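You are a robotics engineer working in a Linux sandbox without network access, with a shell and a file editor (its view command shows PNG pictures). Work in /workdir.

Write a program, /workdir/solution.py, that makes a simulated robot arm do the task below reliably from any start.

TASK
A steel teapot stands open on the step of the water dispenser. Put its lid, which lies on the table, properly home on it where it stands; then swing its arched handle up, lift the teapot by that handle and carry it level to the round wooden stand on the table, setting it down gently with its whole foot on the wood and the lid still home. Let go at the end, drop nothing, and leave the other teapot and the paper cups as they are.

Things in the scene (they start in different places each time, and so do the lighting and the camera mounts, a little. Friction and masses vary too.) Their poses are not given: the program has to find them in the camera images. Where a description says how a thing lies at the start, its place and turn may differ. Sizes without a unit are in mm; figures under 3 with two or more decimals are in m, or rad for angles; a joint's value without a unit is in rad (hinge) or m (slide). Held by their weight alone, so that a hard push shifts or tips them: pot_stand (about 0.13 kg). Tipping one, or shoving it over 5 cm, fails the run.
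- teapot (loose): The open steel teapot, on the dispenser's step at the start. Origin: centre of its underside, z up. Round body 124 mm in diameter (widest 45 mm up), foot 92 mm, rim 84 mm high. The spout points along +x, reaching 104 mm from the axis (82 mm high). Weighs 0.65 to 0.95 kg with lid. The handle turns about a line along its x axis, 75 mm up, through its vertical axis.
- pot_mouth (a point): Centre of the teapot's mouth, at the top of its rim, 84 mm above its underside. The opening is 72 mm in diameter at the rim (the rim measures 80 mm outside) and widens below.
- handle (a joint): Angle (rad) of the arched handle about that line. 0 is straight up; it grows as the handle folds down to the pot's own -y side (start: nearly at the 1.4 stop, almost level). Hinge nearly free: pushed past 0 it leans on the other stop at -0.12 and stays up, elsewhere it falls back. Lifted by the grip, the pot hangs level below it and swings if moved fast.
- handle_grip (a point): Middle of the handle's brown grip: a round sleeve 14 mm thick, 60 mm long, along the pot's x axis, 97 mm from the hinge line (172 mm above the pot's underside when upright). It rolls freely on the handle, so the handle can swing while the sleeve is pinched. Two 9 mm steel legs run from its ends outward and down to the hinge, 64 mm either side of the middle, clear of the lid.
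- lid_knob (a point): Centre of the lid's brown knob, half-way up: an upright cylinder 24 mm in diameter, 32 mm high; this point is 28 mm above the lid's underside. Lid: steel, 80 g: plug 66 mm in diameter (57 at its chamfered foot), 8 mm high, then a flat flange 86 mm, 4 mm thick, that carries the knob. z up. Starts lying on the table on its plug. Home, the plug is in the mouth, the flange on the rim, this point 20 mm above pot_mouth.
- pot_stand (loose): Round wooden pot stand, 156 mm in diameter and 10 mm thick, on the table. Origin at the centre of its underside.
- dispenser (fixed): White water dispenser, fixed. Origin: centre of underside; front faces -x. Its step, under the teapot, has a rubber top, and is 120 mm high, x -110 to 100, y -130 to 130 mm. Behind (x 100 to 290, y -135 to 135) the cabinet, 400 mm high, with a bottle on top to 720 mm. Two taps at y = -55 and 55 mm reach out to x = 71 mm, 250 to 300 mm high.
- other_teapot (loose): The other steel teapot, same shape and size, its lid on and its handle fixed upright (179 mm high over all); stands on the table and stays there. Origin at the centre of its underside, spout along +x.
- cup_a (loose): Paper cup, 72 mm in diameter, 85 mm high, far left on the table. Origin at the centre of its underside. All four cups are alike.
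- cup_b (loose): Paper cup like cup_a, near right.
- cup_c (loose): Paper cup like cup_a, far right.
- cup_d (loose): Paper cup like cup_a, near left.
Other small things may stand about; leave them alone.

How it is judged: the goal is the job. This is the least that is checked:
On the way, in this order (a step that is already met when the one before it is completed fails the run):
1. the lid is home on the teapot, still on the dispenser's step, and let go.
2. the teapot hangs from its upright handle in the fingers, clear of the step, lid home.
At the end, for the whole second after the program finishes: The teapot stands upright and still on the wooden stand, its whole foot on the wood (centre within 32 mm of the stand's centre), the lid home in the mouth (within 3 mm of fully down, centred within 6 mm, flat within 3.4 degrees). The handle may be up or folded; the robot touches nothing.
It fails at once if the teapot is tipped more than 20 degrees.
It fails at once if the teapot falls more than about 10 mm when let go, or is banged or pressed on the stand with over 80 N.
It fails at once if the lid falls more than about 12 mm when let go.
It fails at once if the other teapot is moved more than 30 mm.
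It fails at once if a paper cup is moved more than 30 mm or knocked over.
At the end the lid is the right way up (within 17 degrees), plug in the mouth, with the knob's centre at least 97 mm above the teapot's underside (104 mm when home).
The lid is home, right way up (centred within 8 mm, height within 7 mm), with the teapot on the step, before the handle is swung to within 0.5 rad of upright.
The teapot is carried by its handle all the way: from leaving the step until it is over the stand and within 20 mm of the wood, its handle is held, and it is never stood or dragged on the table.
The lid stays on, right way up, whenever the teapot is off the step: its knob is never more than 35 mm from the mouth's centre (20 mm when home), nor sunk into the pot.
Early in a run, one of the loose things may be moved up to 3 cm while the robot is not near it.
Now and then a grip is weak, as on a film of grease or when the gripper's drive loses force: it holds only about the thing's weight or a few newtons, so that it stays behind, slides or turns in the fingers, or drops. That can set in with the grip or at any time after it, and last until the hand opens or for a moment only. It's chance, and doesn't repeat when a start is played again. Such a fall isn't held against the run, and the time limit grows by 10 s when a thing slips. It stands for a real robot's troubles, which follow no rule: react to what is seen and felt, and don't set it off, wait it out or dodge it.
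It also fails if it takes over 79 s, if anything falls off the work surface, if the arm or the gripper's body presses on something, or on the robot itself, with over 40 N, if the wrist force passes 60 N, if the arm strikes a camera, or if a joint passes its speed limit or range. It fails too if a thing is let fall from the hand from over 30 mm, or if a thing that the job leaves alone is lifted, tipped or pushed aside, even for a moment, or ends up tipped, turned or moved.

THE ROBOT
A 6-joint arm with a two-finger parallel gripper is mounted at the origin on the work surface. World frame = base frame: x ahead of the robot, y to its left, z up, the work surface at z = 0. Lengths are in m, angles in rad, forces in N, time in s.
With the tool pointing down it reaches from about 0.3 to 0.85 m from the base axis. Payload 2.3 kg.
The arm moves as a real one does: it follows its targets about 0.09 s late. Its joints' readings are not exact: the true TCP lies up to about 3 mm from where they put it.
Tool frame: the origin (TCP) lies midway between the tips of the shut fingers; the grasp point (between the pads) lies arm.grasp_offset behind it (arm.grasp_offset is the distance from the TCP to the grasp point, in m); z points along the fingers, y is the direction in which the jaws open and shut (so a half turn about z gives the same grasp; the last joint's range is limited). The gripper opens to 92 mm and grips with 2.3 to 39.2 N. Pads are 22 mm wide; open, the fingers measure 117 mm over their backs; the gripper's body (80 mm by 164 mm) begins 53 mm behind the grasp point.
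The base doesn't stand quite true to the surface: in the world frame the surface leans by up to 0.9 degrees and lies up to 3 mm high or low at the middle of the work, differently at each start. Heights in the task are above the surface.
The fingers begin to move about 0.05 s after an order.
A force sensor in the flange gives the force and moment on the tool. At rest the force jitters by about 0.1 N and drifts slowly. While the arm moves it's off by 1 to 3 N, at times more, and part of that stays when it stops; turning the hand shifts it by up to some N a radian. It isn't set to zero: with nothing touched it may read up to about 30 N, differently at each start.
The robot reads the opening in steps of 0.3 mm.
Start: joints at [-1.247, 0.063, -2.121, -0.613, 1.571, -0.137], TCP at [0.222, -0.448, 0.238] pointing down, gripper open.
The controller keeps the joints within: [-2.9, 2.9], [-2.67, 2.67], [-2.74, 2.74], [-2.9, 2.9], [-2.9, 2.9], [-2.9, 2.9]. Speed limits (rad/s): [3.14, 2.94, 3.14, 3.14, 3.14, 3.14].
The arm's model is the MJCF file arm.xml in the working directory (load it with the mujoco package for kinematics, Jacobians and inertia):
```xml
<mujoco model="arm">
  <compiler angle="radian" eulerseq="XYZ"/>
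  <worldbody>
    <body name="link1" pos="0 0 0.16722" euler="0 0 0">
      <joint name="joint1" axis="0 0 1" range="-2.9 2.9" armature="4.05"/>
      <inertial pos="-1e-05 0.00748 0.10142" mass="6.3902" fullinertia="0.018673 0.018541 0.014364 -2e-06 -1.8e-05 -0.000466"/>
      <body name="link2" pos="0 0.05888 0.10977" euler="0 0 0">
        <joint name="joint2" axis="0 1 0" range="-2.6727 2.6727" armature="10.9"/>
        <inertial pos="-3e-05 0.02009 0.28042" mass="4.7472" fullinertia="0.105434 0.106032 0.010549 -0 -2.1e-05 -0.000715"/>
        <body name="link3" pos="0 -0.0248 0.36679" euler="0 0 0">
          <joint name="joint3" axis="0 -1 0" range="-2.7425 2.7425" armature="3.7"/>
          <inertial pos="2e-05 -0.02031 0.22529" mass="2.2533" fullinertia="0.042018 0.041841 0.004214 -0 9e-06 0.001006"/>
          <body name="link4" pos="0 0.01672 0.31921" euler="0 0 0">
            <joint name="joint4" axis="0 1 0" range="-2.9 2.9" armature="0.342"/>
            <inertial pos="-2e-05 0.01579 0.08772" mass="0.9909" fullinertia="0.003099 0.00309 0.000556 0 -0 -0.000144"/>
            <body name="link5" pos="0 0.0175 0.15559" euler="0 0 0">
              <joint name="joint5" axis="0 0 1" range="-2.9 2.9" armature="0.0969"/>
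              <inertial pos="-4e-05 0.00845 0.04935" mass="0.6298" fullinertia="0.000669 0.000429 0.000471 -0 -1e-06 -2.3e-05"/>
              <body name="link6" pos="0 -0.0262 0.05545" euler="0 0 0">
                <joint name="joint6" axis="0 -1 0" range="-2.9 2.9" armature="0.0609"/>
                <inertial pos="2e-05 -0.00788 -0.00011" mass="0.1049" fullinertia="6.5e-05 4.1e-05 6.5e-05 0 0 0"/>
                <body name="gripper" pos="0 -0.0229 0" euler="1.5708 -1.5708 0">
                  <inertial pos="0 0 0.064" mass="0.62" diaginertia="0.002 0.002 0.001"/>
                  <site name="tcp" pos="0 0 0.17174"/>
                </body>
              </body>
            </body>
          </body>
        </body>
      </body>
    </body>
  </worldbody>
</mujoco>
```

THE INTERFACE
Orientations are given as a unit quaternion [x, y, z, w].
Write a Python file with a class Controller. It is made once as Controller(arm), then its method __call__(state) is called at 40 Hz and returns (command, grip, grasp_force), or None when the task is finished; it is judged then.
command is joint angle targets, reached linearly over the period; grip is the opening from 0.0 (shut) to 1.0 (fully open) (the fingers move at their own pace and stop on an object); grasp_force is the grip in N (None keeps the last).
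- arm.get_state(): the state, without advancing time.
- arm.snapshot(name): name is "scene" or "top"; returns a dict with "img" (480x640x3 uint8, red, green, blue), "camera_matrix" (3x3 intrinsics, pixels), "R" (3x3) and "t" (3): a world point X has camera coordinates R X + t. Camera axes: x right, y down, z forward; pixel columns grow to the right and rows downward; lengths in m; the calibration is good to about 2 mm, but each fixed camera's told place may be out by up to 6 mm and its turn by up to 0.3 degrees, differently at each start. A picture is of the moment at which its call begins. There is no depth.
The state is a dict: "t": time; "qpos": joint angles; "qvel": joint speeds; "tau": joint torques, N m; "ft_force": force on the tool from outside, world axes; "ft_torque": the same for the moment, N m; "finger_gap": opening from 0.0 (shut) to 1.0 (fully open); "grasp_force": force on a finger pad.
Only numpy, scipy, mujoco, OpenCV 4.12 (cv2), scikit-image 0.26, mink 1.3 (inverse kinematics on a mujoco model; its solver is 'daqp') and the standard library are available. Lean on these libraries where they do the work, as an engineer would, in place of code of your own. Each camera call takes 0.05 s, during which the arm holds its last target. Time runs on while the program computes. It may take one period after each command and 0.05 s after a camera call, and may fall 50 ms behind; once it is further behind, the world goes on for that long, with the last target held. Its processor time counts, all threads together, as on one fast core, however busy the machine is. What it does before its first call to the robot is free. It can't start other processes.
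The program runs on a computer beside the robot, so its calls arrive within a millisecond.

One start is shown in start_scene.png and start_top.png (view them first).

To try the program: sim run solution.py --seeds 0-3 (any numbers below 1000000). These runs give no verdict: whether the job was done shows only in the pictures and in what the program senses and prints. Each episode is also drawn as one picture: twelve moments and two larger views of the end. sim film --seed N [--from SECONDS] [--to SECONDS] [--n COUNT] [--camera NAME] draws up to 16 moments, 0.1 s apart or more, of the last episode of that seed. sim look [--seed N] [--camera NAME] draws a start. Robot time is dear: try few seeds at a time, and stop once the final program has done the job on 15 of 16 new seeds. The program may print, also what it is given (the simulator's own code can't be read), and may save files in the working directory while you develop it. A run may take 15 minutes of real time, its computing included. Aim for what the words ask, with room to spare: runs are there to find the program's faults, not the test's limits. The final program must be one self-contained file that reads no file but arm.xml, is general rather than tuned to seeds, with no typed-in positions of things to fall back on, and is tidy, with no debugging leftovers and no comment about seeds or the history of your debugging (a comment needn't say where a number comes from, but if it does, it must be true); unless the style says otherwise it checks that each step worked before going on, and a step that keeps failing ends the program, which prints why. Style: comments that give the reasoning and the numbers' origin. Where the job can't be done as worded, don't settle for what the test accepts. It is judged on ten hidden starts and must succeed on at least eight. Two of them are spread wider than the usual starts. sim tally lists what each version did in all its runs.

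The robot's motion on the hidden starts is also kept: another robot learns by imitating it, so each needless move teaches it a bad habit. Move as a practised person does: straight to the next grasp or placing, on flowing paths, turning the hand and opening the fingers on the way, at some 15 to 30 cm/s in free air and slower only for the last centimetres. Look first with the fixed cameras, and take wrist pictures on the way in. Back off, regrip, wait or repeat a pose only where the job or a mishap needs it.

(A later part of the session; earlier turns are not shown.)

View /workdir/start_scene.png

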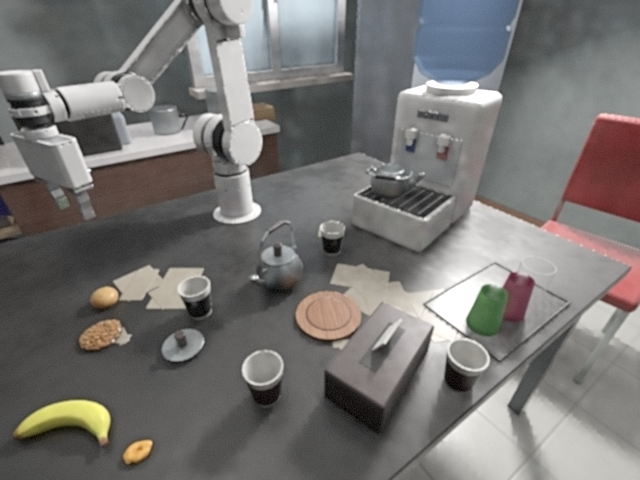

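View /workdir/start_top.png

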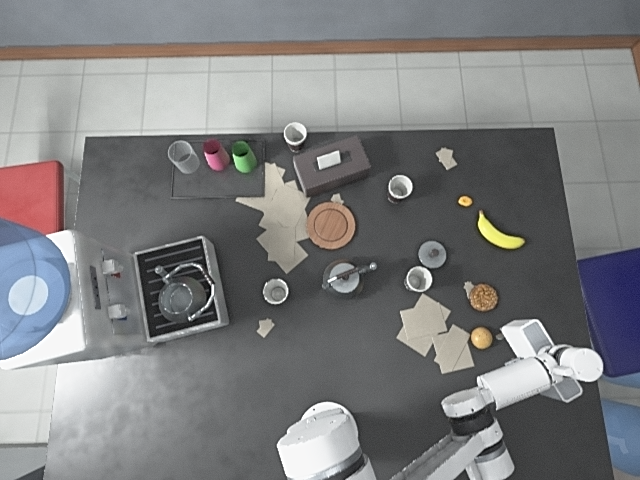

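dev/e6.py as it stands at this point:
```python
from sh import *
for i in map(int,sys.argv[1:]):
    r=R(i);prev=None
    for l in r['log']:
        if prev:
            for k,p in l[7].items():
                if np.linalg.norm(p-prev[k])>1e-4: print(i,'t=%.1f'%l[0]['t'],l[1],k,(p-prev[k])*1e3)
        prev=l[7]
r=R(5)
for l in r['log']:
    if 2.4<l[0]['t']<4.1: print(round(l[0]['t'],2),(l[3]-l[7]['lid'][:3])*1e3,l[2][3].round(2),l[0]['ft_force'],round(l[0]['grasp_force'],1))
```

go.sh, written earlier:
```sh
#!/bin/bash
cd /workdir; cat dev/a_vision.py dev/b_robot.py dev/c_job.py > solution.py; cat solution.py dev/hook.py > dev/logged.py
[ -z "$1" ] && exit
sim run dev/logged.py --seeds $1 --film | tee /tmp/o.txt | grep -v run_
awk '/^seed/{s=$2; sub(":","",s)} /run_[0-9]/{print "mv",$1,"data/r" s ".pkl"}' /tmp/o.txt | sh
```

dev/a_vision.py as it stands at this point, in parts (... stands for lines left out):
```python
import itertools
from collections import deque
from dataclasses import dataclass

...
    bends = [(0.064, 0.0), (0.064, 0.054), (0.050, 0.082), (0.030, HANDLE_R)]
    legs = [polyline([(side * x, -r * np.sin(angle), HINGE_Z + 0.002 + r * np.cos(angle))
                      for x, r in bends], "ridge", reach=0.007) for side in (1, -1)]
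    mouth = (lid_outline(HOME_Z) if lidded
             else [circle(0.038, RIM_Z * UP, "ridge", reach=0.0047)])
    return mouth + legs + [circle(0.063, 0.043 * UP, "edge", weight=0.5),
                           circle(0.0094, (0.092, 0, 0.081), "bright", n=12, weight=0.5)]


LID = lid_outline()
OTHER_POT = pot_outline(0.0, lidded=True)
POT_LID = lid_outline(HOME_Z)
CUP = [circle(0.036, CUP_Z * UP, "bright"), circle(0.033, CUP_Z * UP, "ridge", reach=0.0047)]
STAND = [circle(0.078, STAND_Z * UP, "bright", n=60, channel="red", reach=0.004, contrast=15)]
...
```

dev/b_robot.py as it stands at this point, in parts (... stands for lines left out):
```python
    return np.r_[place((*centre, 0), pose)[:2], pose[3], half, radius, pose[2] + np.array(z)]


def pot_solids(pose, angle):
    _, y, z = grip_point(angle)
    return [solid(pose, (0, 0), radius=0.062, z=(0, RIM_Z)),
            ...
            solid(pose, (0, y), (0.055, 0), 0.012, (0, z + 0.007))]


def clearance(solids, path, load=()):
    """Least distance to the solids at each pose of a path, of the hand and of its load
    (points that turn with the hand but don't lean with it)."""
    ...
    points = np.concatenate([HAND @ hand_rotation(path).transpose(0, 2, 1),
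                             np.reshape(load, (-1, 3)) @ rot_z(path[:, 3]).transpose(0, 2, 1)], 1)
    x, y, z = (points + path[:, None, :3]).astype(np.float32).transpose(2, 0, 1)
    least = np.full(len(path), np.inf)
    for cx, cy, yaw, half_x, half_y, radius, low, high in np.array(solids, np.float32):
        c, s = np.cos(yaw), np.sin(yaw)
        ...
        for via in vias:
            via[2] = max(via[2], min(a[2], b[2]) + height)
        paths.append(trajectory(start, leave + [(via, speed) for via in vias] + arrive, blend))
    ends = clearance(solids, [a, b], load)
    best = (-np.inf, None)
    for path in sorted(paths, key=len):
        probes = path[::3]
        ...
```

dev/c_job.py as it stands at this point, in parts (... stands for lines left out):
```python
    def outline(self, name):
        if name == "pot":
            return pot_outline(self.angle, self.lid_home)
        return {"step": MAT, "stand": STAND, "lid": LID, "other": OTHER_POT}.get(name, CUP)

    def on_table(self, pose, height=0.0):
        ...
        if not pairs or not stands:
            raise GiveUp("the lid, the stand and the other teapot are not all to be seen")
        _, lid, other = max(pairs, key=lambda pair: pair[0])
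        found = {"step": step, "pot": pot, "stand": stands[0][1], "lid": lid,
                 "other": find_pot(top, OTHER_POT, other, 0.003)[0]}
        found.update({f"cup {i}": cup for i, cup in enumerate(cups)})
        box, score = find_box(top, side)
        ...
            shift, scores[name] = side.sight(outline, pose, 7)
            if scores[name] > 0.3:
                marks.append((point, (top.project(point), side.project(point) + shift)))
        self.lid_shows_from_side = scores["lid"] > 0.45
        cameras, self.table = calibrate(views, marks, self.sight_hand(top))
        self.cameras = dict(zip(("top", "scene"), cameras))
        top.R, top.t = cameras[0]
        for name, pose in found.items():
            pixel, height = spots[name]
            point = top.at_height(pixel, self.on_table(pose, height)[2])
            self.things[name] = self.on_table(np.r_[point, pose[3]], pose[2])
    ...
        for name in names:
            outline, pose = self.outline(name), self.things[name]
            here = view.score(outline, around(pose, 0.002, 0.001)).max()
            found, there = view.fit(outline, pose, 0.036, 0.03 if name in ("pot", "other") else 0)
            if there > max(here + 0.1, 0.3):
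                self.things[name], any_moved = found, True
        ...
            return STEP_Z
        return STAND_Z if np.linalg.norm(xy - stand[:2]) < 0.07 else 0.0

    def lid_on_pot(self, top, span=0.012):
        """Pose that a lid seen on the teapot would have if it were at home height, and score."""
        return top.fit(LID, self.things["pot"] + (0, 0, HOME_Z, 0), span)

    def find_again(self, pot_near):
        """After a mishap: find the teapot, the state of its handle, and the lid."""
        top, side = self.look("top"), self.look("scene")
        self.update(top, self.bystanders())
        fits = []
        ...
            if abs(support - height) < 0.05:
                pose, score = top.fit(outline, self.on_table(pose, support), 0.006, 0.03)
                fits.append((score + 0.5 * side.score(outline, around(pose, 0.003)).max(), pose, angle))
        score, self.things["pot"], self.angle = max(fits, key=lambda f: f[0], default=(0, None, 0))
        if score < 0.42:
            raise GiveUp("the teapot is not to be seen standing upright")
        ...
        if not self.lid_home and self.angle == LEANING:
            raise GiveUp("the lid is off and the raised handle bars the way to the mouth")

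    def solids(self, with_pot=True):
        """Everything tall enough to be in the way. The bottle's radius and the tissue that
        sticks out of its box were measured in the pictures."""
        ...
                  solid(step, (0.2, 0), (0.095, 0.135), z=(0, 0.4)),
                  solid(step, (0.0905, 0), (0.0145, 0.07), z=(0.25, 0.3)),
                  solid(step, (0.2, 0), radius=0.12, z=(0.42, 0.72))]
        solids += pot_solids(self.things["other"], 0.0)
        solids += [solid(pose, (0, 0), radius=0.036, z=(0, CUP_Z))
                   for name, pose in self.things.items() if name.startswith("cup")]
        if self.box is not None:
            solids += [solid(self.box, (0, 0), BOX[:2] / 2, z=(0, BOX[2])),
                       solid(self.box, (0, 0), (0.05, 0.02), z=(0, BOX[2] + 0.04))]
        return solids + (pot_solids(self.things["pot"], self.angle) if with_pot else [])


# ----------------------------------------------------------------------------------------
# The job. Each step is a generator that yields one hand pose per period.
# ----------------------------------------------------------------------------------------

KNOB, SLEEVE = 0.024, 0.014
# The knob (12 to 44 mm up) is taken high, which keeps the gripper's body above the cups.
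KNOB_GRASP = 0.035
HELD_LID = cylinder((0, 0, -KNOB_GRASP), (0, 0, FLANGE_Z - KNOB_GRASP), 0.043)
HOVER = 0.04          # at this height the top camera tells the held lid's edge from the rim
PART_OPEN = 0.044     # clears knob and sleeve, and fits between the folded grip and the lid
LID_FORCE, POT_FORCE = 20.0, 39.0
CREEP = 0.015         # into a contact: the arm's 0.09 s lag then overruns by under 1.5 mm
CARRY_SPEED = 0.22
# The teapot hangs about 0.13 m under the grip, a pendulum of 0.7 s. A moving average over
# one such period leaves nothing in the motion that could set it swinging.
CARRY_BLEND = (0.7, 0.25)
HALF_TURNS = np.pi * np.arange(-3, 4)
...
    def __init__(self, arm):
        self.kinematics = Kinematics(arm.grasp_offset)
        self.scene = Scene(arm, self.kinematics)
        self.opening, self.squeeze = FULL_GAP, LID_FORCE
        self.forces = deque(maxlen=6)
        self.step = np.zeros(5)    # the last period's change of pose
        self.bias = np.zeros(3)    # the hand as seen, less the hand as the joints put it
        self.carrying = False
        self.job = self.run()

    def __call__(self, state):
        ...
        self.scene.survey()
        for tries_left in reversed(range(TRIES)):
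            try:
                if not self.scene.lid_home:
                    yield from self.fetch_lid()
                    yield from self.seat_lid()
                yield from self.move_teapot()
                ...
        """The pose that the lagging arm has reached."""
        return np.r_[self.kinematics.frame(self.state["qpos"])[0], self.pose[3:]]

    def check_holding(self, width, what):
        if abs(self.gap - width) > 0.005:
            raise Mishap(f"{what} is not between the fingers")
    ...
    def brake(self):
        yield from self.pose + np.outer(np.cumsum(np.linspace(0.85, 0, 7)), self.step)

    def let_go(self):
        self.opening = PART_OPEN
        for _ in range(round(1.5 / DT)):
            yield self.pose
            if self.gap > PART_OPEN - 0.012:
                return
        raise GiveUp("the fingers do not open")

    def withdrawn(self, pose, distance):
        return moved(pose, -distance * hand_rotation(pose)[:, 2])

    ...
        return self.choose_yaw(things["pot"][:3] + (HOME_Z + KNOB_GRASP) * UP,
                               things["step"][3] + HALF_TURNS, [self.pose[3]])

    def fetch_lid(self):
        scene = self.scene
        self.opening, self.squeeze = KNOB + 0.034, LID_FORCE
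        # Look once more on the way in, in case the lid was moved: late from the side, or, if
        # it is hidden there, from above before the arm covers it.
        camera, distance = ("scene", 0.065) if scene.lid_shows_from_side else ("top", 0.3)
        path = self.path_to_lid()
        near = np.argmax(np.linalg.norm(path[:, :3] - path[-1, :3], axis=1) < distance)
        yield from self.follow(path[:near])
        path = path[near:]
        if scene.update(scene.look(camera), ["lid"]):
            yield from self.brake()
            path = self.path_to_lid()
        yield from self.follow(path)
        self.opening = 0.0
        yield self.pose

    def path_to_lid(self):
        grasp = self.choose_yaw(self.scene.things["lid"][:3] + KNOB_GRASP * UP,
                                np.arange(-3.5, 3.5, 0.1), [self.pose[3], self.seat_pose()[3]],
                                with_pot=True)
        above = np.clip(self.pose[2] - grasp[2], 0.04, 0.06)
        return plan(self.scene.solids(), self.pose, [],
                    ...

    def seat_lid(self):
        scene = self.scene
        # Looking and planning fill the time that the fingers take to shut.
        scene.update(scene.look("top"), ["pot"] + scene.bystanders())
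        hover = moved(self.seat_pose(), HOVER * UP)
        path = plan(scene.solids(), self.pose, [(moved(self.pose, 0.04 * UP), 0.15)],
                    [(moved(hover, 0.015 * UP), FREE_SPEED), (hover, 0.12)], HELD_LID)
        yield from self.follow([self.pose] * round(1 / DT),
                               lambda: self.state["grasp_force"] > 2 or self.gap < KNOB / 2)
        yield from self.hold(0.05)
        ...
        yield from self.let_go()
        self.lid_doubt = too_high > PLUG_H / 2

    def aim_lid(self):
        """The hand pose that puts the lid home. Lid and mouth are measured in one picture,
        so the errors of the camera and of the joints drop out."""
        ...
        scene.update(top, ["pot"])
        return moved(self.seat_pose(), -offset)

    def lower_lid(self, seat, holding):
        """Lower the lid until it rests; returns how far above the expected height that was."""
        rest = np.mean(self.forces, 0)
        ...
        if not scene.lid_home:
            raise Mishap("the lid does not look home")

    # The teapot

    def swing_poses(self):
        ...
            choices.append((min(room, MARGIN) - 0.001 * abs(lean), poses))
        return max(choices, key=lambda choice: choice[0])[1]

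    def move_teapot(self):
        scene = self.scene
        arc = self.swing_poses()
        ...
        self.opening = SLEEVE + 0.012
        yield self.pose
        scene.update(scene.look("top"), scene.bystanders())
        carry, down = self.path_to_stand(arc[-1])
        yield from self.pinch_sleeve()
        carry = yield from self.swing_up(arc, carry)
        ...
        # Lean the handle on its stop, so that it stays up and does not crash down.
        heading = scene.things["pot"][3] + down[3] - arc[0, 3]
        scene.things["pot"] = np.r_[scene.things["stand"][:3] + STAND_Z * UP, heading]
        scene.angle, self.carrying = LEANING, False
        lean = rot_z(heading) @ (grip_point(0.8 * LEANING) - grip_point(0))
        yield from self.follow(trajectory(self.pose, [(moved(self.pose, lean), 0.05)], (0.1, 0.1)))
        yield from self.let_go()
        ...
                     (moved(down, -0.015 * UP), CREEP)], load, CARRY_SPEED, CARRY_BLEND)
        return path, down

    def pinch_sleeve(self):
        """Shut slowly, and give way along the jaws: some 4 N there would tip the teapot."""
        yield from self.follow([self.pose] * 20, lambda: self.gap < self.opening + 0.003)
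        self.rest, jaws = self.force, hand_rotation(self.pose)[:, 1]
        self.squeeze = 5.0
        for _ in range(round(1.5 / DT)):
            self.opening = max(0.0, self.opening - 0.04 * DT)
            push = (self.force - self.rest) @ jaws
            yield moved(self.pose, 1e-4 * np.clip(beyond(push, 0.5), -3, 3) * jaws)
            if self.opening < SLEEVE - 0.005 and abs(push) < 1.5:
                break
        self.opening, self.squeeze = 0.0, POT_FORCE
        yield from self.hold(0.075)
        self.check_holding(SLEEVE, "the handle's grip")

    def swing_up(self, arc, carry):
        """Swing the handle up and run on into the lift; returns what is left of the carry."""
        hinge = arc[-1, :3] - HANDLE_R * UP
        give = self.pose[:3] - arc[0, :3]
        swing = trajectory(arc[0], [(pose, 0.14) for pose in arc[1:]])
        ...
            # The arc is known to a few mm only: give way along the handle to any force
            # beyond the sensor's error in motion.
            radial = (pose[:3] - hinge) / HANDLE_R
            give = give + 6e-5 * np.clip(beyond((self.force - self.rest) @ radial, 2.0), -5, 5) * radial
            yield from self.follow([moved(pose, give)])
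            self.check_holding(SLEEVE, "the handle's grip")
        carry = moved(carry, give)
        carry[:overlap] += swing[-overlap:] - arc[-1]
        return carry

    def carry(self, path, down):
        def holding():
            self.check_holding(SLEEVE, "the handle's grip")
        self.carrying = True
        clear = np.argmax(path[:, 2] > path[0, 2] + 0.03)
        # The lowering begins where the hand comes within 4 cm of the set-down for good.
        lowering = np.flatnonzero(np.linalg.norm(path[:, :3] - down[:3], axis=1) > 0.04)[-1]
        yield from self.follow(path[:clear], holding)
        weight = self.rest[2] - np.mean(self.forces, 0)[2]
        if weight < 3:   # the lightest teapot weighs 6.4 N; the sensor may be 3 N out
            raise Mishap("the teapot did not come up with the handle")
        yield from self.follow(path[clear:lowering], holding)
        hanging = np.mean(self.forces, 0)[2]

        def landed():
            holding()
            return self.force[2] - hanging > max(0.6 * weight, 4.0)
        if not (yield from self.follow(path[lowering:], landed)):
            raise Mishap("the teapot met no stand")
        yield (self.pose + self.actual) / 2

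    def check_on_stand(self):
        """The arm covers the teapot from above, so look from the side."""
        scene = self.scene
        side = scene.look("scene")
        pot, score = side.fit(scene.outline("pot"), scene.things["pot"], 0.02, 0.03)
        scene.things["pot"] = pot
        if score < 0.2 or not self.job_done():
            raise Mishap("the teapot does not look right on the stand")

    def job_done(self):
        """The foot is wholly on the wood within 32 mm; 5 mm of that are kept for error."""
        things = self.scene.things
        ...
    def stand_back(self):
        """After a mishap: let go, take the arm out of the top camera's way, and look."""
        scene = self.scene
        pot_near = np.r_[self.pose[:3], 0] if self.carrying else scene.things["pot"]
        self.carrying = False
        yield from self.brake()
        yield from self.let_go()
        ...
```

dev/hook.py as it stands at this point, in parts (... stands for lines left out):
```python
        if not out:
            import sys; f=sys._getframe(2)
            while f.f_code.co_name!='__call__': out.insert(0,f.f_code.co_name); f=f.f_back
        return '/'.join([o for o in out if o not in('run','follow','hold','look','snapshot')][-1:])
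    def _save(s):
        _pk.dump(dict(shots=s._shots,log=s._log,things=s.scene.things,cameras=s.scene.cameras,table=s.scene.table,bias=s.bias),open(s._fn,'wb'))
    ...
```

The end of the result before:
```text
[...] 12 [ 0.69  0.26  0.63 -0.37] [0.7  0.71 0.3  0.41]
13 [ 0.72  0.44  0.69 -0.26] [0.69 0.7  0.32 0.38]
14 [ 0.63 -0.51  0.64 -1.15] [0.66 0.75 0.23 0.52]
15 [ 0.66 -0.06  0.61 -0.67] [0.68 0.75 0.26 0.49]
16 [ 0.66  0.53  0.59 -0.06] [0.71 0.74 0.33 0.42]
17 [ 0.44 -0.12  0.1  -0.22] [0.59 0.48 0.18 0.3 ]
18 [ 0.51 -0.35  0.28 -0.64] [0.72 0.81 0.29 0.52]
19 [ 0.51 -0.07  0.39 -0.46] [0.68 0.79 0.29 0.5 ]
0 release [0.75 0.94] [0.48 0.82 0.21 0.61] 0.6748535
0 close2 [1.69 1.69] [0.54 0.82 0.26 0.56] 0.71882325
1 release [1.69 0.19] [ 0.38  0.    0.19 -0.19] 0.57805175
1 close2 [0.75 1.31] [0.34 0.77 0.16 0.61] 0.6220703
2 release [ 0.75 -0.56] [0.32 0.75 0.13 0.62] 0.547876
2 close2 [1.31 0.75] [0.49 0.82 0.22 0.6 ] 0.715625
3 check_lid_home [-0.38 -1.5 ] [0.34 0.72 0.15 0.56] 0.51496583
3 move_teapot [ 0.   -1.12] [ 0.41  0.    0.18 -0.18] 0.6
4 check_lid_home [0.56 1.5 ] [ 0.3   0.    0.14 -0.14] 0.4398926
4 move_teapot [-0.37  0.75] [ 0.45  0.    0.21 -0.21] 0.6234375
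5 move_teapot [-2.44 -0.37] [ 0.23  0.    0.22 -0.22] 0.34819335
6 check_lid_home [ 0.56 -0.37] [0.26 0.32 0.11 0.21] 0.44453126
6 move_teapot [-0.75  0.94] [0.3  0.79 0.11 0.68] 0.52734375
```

```bash
cd /workdir/dev; cat > rep.py <<'E'
class F:
    def __init__(s,fn): s.fn=fn; s.s=open(fn).read()
    def r(s,a,b):
        assert s.s.count(a)==1,(s.s.count(a),a); s.s=s.s.replace(a,b)
    def between(s,a,b,new):
        i=s.s.index(a); j=s.s.index(b,i); s.s=s.s[:i]+new+s.s[j:]
    def save(s): open(s.fn,'w').write(s.s)
E
python - <<'E'
from rep import F
f=F('a_vision.py')
f.r("OTHER_POT = pot_outline(0.0, lidded=True)\n","")
f.r('''    mouth = (lid_outline(HOME_Z) if lidded
             else [circle(0.038, RIM_Z * UP, "ridge", reach=0.0047)])
    return mouth + legs + [circle(0.063, 0.043 * UP, "edge", weight=0.5),
                           circle(0.0094, (0.092, 0, 0.081), "bright", n=12, weight=0.5)]
''','''    body = circle(0.063, 0.043 * UP, "edge", weight=0.5)
    spout = circle(0.0094, (0.092, 0, 0.081), "bright", n=12, weight=0.5)
    return (POT_LID[:1] if lidded else RIM) + legs + [body, spout]
''')
f.r("CUP = [",'RIM = [circle(0.038, RIM_Z * UP, "ridge", reach=0.0047)]\nCUP = [')
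f.save()
f=F('b_robot.py')
f.between("def pot_solids","def clearance","")
f.save()
f=F('c_job.py')
f.r('"other": OTHER_POT}','"other": POT_LID}')
f.r('''"lid": lid,
                 "other": find_pot(top, OTHER_POT, other, 0.003)[0]}''','''"lid": lid, "other": other}''')
f.r('0.03 if name in ("pot", "other") else 0','0.03 if name == "pot" else 0')
f.r('scores["lid"] > 0.45','scores["lid"] > 0.4')
f.r("        top.R, top.t = cameras[0]\n","        top.R, top.t = cameras[0]\n        self.top_eye = top.eye\n")
f.between("    def lid_on_pot","    def find_again",'''    def lid_on_pot(self, top, span=0.012):
        """The flange of a lid on the teapot: its pose, its distance from the axis, its score."""
        pot = self.things["pot"]
        lid, score = top.fit(LID[:1], pot + (0, 0, HOME_Z, 0), span)
        return lid, np.linalg.norm(lid[:2] - pot[:2]), score

''')
f.between("        score, self.things[\"pot\"], self.angle = max","    def solids",'''        score, pot, self.angle = max(fits, key=lambda fit: fit[0], default=(0, None, 0))
        if score < 0.42:
            raise GiveUp("the teapot is not to be seen standing upright")
        self.things["pot"] = pot

        loose = []
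        others = [self.things[name] for name in self.bystanders() if name != "stand"] + [pot]
        for height in (0.0, STEP_Z):
            for score, pose in find_round(top, side, lid_outline(self.on_table(pot, height)[2]), others):
                support = self.support_height(pose[:2])
                pose, above = top.fit(LID, self.on_table(pose, support), 0.006)
                if abs(support - height) < 0.05 and above > 0.45:
                    loose.append((score, pose))
        score, loose_lid = max(loose, key=lambda entry: entry[0], default=(0, None))
        # The bare rim is a circle much like the flange, but a bright ring with no knob in it.
        lid, off_centre, _ = self.lid_on_pot(top, 0.04)
        lidded = (top.score(LID[1:], around(lid, 0.003)).max()
                  - top.score(RIM, around(lid - (0, 0, HOME_Z, 0), 0.003, 0.0015)).max())
        if score > (1.15 if lidded > 0.22 else 0.65):
            self.things["lid"], self.lid_home = loose_lid, False
        elif lidded > 0.22:
            self.things["lid"], self.lid_home = lid, off_centre < LID_PLAY
        else:
            raise GiveUp("the lid is not to be seen lying knob up")
        if not self.lid_home and self.angle == LEANING:
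            raise GiveUp("the lid is off and the raised handle bars the way to the mouth")

''')
f.r('''        solids += pot_solids(self.things["other"], 0.0)
''','''        # The other teapot counts as if its spout and handle pointed every way at once.
        solids += [solid(self.things["other"], (0, 0), radius=0.104, z=(0, 0.092)),
                   solid(self.things["other"], (0, 0), radius=0.066, z=(0, 0.179))]
''')
f.r('''        return solids + (pot_solids(self.things["pot"], self.angle) if with_pot else [])
''','''        if with_pot:
            pot, (_, grip_y, grip_z) = self.things["pot"], grip_point(self.angle)
            solids += [solid(pot, (0, 0), radius=0.062, z=(0, RIM_Z)),
                       solid(pot, (0, 0), radius=0.012, z=(0, 0.12 if self.lid_home else 0)),
                       solid(pot, (0.07, 0), (0.024, 0), 0.01, (0, 0.092)),
                       solid(pot, (0, grip_y), (0.055, 0), 0.012, (0, grip_z + 0.007))]
        return solids
''')
f.between("    def check_holding","    def hold(",'''    def follow(self, path, until=lambda: False):
        """Go along a path, minding what is held, until told to stop; returns whether it was."""
        for pose in path:
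            yield pose
            if self.held and self.gap < self.held.width / 2:
                raise Mishap(f"{self.held.name} slipped from the fingers")
            # The sensor's offset wanders as the hand turns, so a bump is a sudden change.
            if not self.held and np.linalg.norm(self.force - self.forces[0]) > 15:
                yield self.actual
                self.step = np.zeros(5)
                raise Mishap("the hand bumped into something")
            if until():
                return True
        return False

    def wait(self, until, seconds):
        """Stand still until something is so, at most for a time; returns whether it was."""
        return until() or (yield from self.follow([self.pose] * round(seconds / DT), until))

    def grip(self, part):
        """Shut the fingers on a part. If the pads' force stays low, open a little and shut again."""
        for _ in range(3):
            self.opening, self.squeeze = 0.0, part.force
            firm = yield from self.wait(lambda: self.state["grasp_force"] > 0.7 * part.force
                                        or self.gap < part.width / 2, 0.6)
            yield from self.hold(0.05)
            if abs(self.gap - part.width) > 0.004:
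                raise Mishap(f"{part.name} is not between the fingers")
            if firm:
                self.held = part
                return
            print(f"At {self.state['t']:.1f} s: the grip on {part.name} is weak.")
            self.opening = part.width + 0.016
            yield from self.wait(lambda: self.gap > part.width + 0.013, 0.6)
        raise GiveUp(f"the grip on {part.name} stays weak")

''')
f.between("    def let_go","    def withdrawn",'''    def let_go(self):
        self.opening, self.held = PART_OPEN, None
        self.forces.clear()   # the load that comes off is no bump
        if not (yield from self.wait(lambda: self.gap > PART_OPEN - 0.012, 1.5)):
            raise GiveUp("the fingers do not open")

''')
f.r("        self.carrying = False\n        self.job","        self.held = None\n        self.job")
f.r("self.opening, self.squeeze = FULL_GAP, LID_FORCE","self.opening, self.squeeze = FULL_GAP, KNOB.force")
f.r("KNOB, SLEEVE = 0.024, 0.014\n",'''Part = namedtuple("Part", "name width force")
KNOB = Part("the lid's knob", 0.024, 20.0)
SLEEVE = Part("the handle's grip", 0.014, 39.0)   # all the gripper has, for up to 9.3 N of teapot
''')
f.r("LID_FORCE, POT_FORCE = 20.0, 39.0\n","")
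f.between("    def fetch_lid","    def path_to_lid",'''    def fetch_lid(self):
        scene = self.scene
        self.opening, self.squeeze = KNOB.width + 0.034, KNOB.force
        path = self.path_to_lid()
        # Look once more on the way in, as late as may be, in case the lid was moved: from the
        # side, or, if it is hidden there, from above just before the hand covers it.
        if scene.lid_shows_from_side:
            camera, due = "scene", np.linalg.norm(path[:, :3] - path[-1, :3], axis=1) < 0.065
        else:
            lid = scene.things["lid"][:3]
            sight = (scene.top_eye - lid) / np.linalg.norm(scene.top_eye - lid)
            off_sight = np.linalg.norm(np.cross(hand_points(path) - lid, sight), axis=2)
            camera, due = "top", off_sight.min(1) < 0.025
        path, last_stretch = np.split(path, [np.argmax(due)])
        yield from self.follow(path)
        if scene.update(scene.look(camera), ["lid"]):
            yield from self.brake()
            last_stretch = self.path_to_lid()
        yield from self.follow(last_stretch)

''')
f.r('''        # Looking and planning fill the time that the fingers take to shut.
''','''        # Looking and planning fill the time that the fingers take to shut.
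        self.opening = 0.0
        yield self.pose
''')
f.between("        yield from self.follow([self.pose] * round(1 / DT),","    def aim_lid",'''        yield from self.grip(KNOB)
        yield from self.follow(path)
        seat = self.aim_lid()
        yield from self.lower_lid(seat)
        went_down = abs(self.pose[2] - seat[2]) < PLUG_H / 2
        yield from self.let_go()
        return went_down

''')
f.between("    def lower_lid","    # The teapot\n",'''    def lower_lid(self, seat):
        """Lower the lid until it rests on something level, following its chamfer."""
        rest = np.mean(self.forces, 0)

        def touching():
            push = self.force - rest
            return push[2] > 3 or np.linalg.norm(push[:2]) > 4   # above the jitter in motion
        legs = [(moved(seat, 0.025 * UP), 0.08), (moved(seat, (PLUG_H + 0.002) * UP), 0.08)]
        for _ in range(5):
            path = trajectory(self.pose, legs + [(moved(seat, -0.010 * UP), CREEP)], (0.15, 0.1))
            if not (yield from self.follow(path, touching)):
                return
            yield self.actual
            yield from self.hold(0.1)
            push = self.force - rest
            aside = np.linalg.norm(push[:2])
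            if push[2] > 1.5 and aside < 0.5 * push[2]:
                return
            # The plug's chamfer is on the rim, and pushes toward the middle of the mouth.
            if aside > 1.5:
                seat = moved(seat, np.r_[0.002 * push[:2] / aside, 0])
            legs = [(np.r_[seat[:2], self.pose[2:]], 0.03)]

    def check_lid_home(self, top, went_down):
        """A lid left on the rim lies off centre by more than its play in the mouth. If it was
        felt to go down all the way, only a plain miss counts; if not, it must be seen home."""
        _, off_centre, score = self.scene.lid_on_pot(top)
        if went_down:
            self.scene.lid_home = score < 0.25 or off_centre < 1.5 * LID_PLAY
        else:
            self.scene.lid_home = score > 0.25 and off_centre < LID_PLAY
        if not self.scene.lid_home:
            raise Mishap("the lid does not look home")

''')
f.between("                if not self.scene.lid_home:\n                    yield from self.fetch","                return\n            except",'''                went_down = True
                if not self.scene.lid_home:
                    yield from self.fetch_lid()
                    went_down = yield from self.seat_lid()
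                yield from self.move_teapot(went_down)
''')
f.between("    def move_teapot","        carry, down = self.path_to",'''    def move_teapot(self, lid_went_down):
        scene = self.scene
        arc = self.swing_poses()
        arrive = [(self.withdrawn(arc[0], 0.045), 0.22), (arc[0], 0.1)]
        if scene.lid_home:
            path = plan(scene.solids(), self.pose, [], arrive)
        else:   # straight from the lid: first up off its knob
            path = plan(scene.solids(False), self.pose, [(moved(self.pose, 0.045 * UP), 0.15)],
                        arrive, speed=0.22)
        yield from self.follow(path)

        # Looking and planning fill the time that the fingers take to close in.
        self.opening = SLEEVE.width + 0.012
        yield self.pose
        top = scene.look("top")
        if not scene.lid_home:
            self.check_lid_home(top, lid_went_down)
        scene.update(top, scene.bystanders())
''')
f.r("        scene.angle, self.carrying = LEANING, False\n","        scene.angle = LEANING\n")
f.between("    def pinch_sleeve","    def swing_up",'''    def pinch_sleeve(self):
        """Shut slowly, and centre the hand on the sleeve when one finger meets it first:
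        some 4 N sideways there would tip the teapot."""
        yield from self.wait(lambda: self.gap < self.opening + 0.003, 0.5)
        self.rest, jaws = self.force, hand_rotation(self.pose)[:, 1]
        self.squeeze = 5.0
        while self.opening > SLEEVE.width:
            self.opening -= 0.04 * DT
            yield self.pose
            push = (self.force - self.rest) @ jaws
            if abs(push) > 1.2:
                self.opening = self.gap
                centred = moved(self.pose, np.sign(push) * (self.gap - SLEEVE.width) / 2 * jaws)
                yield from trajectory(self.pose, [(centred, 0.04)], (0.05, 0.05))
                break
        yield from self.grip(SLEEVE)

''')
f.r("6e-5 * np.clip(beyond((self.force - self.rest) @ radial, 2.0), -5, 5) * radial","2.5e-5 * np.clip(beyond((self.force - self.rest) @ radial, 2.0), -5, 5) * radial")
f.r('''            self.check_holding(SLEEVE, "the handle's grip")
        carry =''','''        carry =''')
f.between("    def carry(","    def job_done",'''    def carry(self, path, down):
        """Lift, carry and set down, until the stand has taken the weight."""
        clear = np.argmax(path[:, 2] > path[0, 2] + 0.03)
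        lowering = np.flatnonzero(np.linalg.norm(path[:, :3] - down[:3], axis=1) > 0.04)[-1]
        yield from self.follow(path[:clear])
        weight = self.rest[2] - np.mean(self.forces, 0)[2]
        if weight < 2:   # the lightest teapot weighs 6.4 N; the sensor may be 3 N or more out
            raise Mishap("the teapot did not come up with the handle")
        yield from self.follow(path[clear:lowering])
        hanging, floor, path = np.mean(self.forces, 0)[2], path[-1], path[lowering:]
        weight = max(weight, 6.4)
        while (yield from self.follow(path, lambda: self.force[2] - hanging > 0.6 * weight)):
            yield (self.pose + self.actual) / 2
            yield from self.hold(0.075)
            # A slip in the fingers eases the load too, but only for a moment.
            if self.force[2] - hanging > 0.4 * weight:
                return
            path = trajectory(self.pose, [(floor, CREEP)], (0.1, 0.1))
        raise Mishap("the teapot met no stand")

    def check_on_stand(self):
        """The arm covers the teapot from above, so look from the side: a lid at its proper
        height over the stand means an upright teapot under it."""
        scene = self.scene
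        scene.things["pot"], score = scene.look("scene").fit(POT_LID, scene.things["pot"], 0.02)
        if score < 0.4 or not self.job_done():
            raise Mishap("the teapot does not look right on the stand")

''')
f.r('''        pot_near = np.r_[self.pose[:3], 0] if self.carrying else scene.things["pot"]
        self.carrying = False
''','''        pot_near = scene.things["pot"]
        if self.held is SLEEVE and self.pose[2] > self.lifted_from:
            pot_near = np.r_[self.pose[:3], 0]
''')
f.r('''        if self.held is SLEEVE and self.pose[2] > self.lifted_from:
            pot_near = np.r_[self.pose[:3], 0]
''','''        if self.held is SLEEVE and np.linalg.norm(self.pose[:2] - pot_near[:2]) > HANDLE_R + 0.005:
            pot_near = np.r_[self.pose[:3], 0]
''')
f.r('''        pot_near = scene.things["pot"]
        if self.held is SLEEVE and np.linalg.norm(self.pose[:2] - pot_near[:2]) > HANDLE_R + 0.005:
            pot_near = np.r_[self.pose[:3], 0]
''','''        pot_near = np.r_[self.pose[:3], 0] if self.carrying else scene.things["pot"]
''')
f.r("        self.held = None\n        self.job","        self.held, self.carrying = None, False\n        self.job")
f.r("self.opening, self.held = PART_OPEN, None","self.opening, self.held, self.carrying = PART_OPEN, None, False")
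f.r("        clear = np.argmax","        self.carrying = True\n        clear = np.argmax")
f.save()
f=F('b_robot.py')
f.between("def clearance","    least = np.full",'''def hand_points(path, load=()):
    """The hand's points at each pose, and its load's, which turn with it but do not lean."""
    points = np.concatenate([HAND @ hand_rotation(path).transpose(0, 2, 1),
                             np.reshape(load, (-1, 3)) @ rot_z(path[:, 3]).transpose(0, 2, 1)], 1)
    return points + path[:, None, :3]


def clearance(solids, path, load=()):
    """Least distance from hand and load to the solids, at each pose of a path."""
    x, y, z = hand_points(np.asarray(path), load).astype(np.float32).transpose(2, 0, 1)
''')
f.r("    ends = clearance(solids, [a, b], load)\n","")
f.save()
f=F('a_vision.py');f.r("import deque","import deque, namedtuple");f.save()
f=F('hook.py');f.r("'snapshot')","'snapshot','wait')");f.save()
E
./go.sh 5-10;  python e6.py 5 6 7 8 9 10 | grep -v '^[0-9]\.'; python pl.py 5 7 8
```

View /tmp/a.png

```text
seed 5: ran (19.27 s, 0.77 s of it while the program computed)
  peaks (forces smoothed over 0.04 s; joint_speed as a share of its limit): {'wrist_N': 9.47, 'joint_speed': 0.44}
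  printed:
seed 6: ran (18.23 s, 0.71 s of it while the program computed)
  peaks (forces smoothed over 0.04 s; joint_speed as a share of its limit): {'wrist_N': 9.72, 'joint_speed': 0.47}
  printed:
seed 7: ran (19.35 s, 0.6 s of it while the program computed)
  peaks (forces smoothed over 0.04 s; joint_speed as a share of its limit): {'wrist_N': 9.65, 'joint_speed': 0.46}
  printed:
seed 8: ran (19.77 s, 0.6 s of it while the program computed)
  peaks (forces smoothed over 0.04 s; joint_speed as a share of its limit): {'wrist_N': 9.19, 'joint_speed': 0.49}
  printed:
seed 9: ran (18.32 s, 0.47 s of it while the program computed)
  peaks (forces smoothed over 0.04 s; joint_speed as a share of its limit): {'wrist_N': 8.9, 'joint_speed': 0.26}
  printed:
seed 10: ran (18.02 s, 0.4 s of it while the program computed)
  peaks (forces smoothed over 0.04 s; joint_speed as a share of its limit): {'wrist_N': 9.51, 'joint_speed': 0.5}
  printed:
seed 5 drawn, picture: /workdir/pics/film_33_5.png
seed 6 drawn, picture: /workdir/pics/film_33_6.png
seed 7 drawn, picture: /workdir/pics/film_33_7.png
seed 8 drawn, picture: /workdir/pics/film_33_8.png
seed 9 drawn, picture: /workdir/pics/film_33_9.png
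seed 10 drawn, picture: /workdir/pics/film_33_10.png
6 run
5 t=3.3 brake lid [ 14.81 -12.94   0.     0.  ]
5 t=16.6 move_teapot pot [  16.18 -506.1  -114.94    0.  ]
5 t=17.9  pot [-0.38  0.94  0.    0.  ]
6 t=15.6 move_teapot pot [  29.22 -211.78 -110.37    0.  ]
6 t=16.8  pot [-1.31  2.25  0.    0.  ]
7 t=3.9 grip stand [23.25  7.88  0.    0.  ]
7 t=16.7 move_teapot pot [  33.21 -459.19 -112.87 -200.  ]
7 t=18.0  pot [-1.69  1.31  0.    0.  ]
8 t=2.7 brake lid [16.69  5.25  0.    0.  ]
8 t=17.1 move_teapot pot [  16.79 -466.66 -108.6     0.  ]
8 t=18.4  pot [-0.56  3.    0.    0.  ]
9 t=2.0 brake lid [-12.75  20.81   0.     0.  ]
9 t=15.7 move_teapot pot [ 188.3  -299.29 -110.31    0.  ]
9 t=17.0  pot [-6.38  3.    0.    0.  ]
10 t=10.3 pinch_sleeve stand [-13.87   7.88   0.     0.  ]
10 t=15.4 move_teapot pot [ -80.79 -297.69 -111.48    0.  ]
10 t=16.7  pot [-4.69  0.19  0.    0.  ]
```

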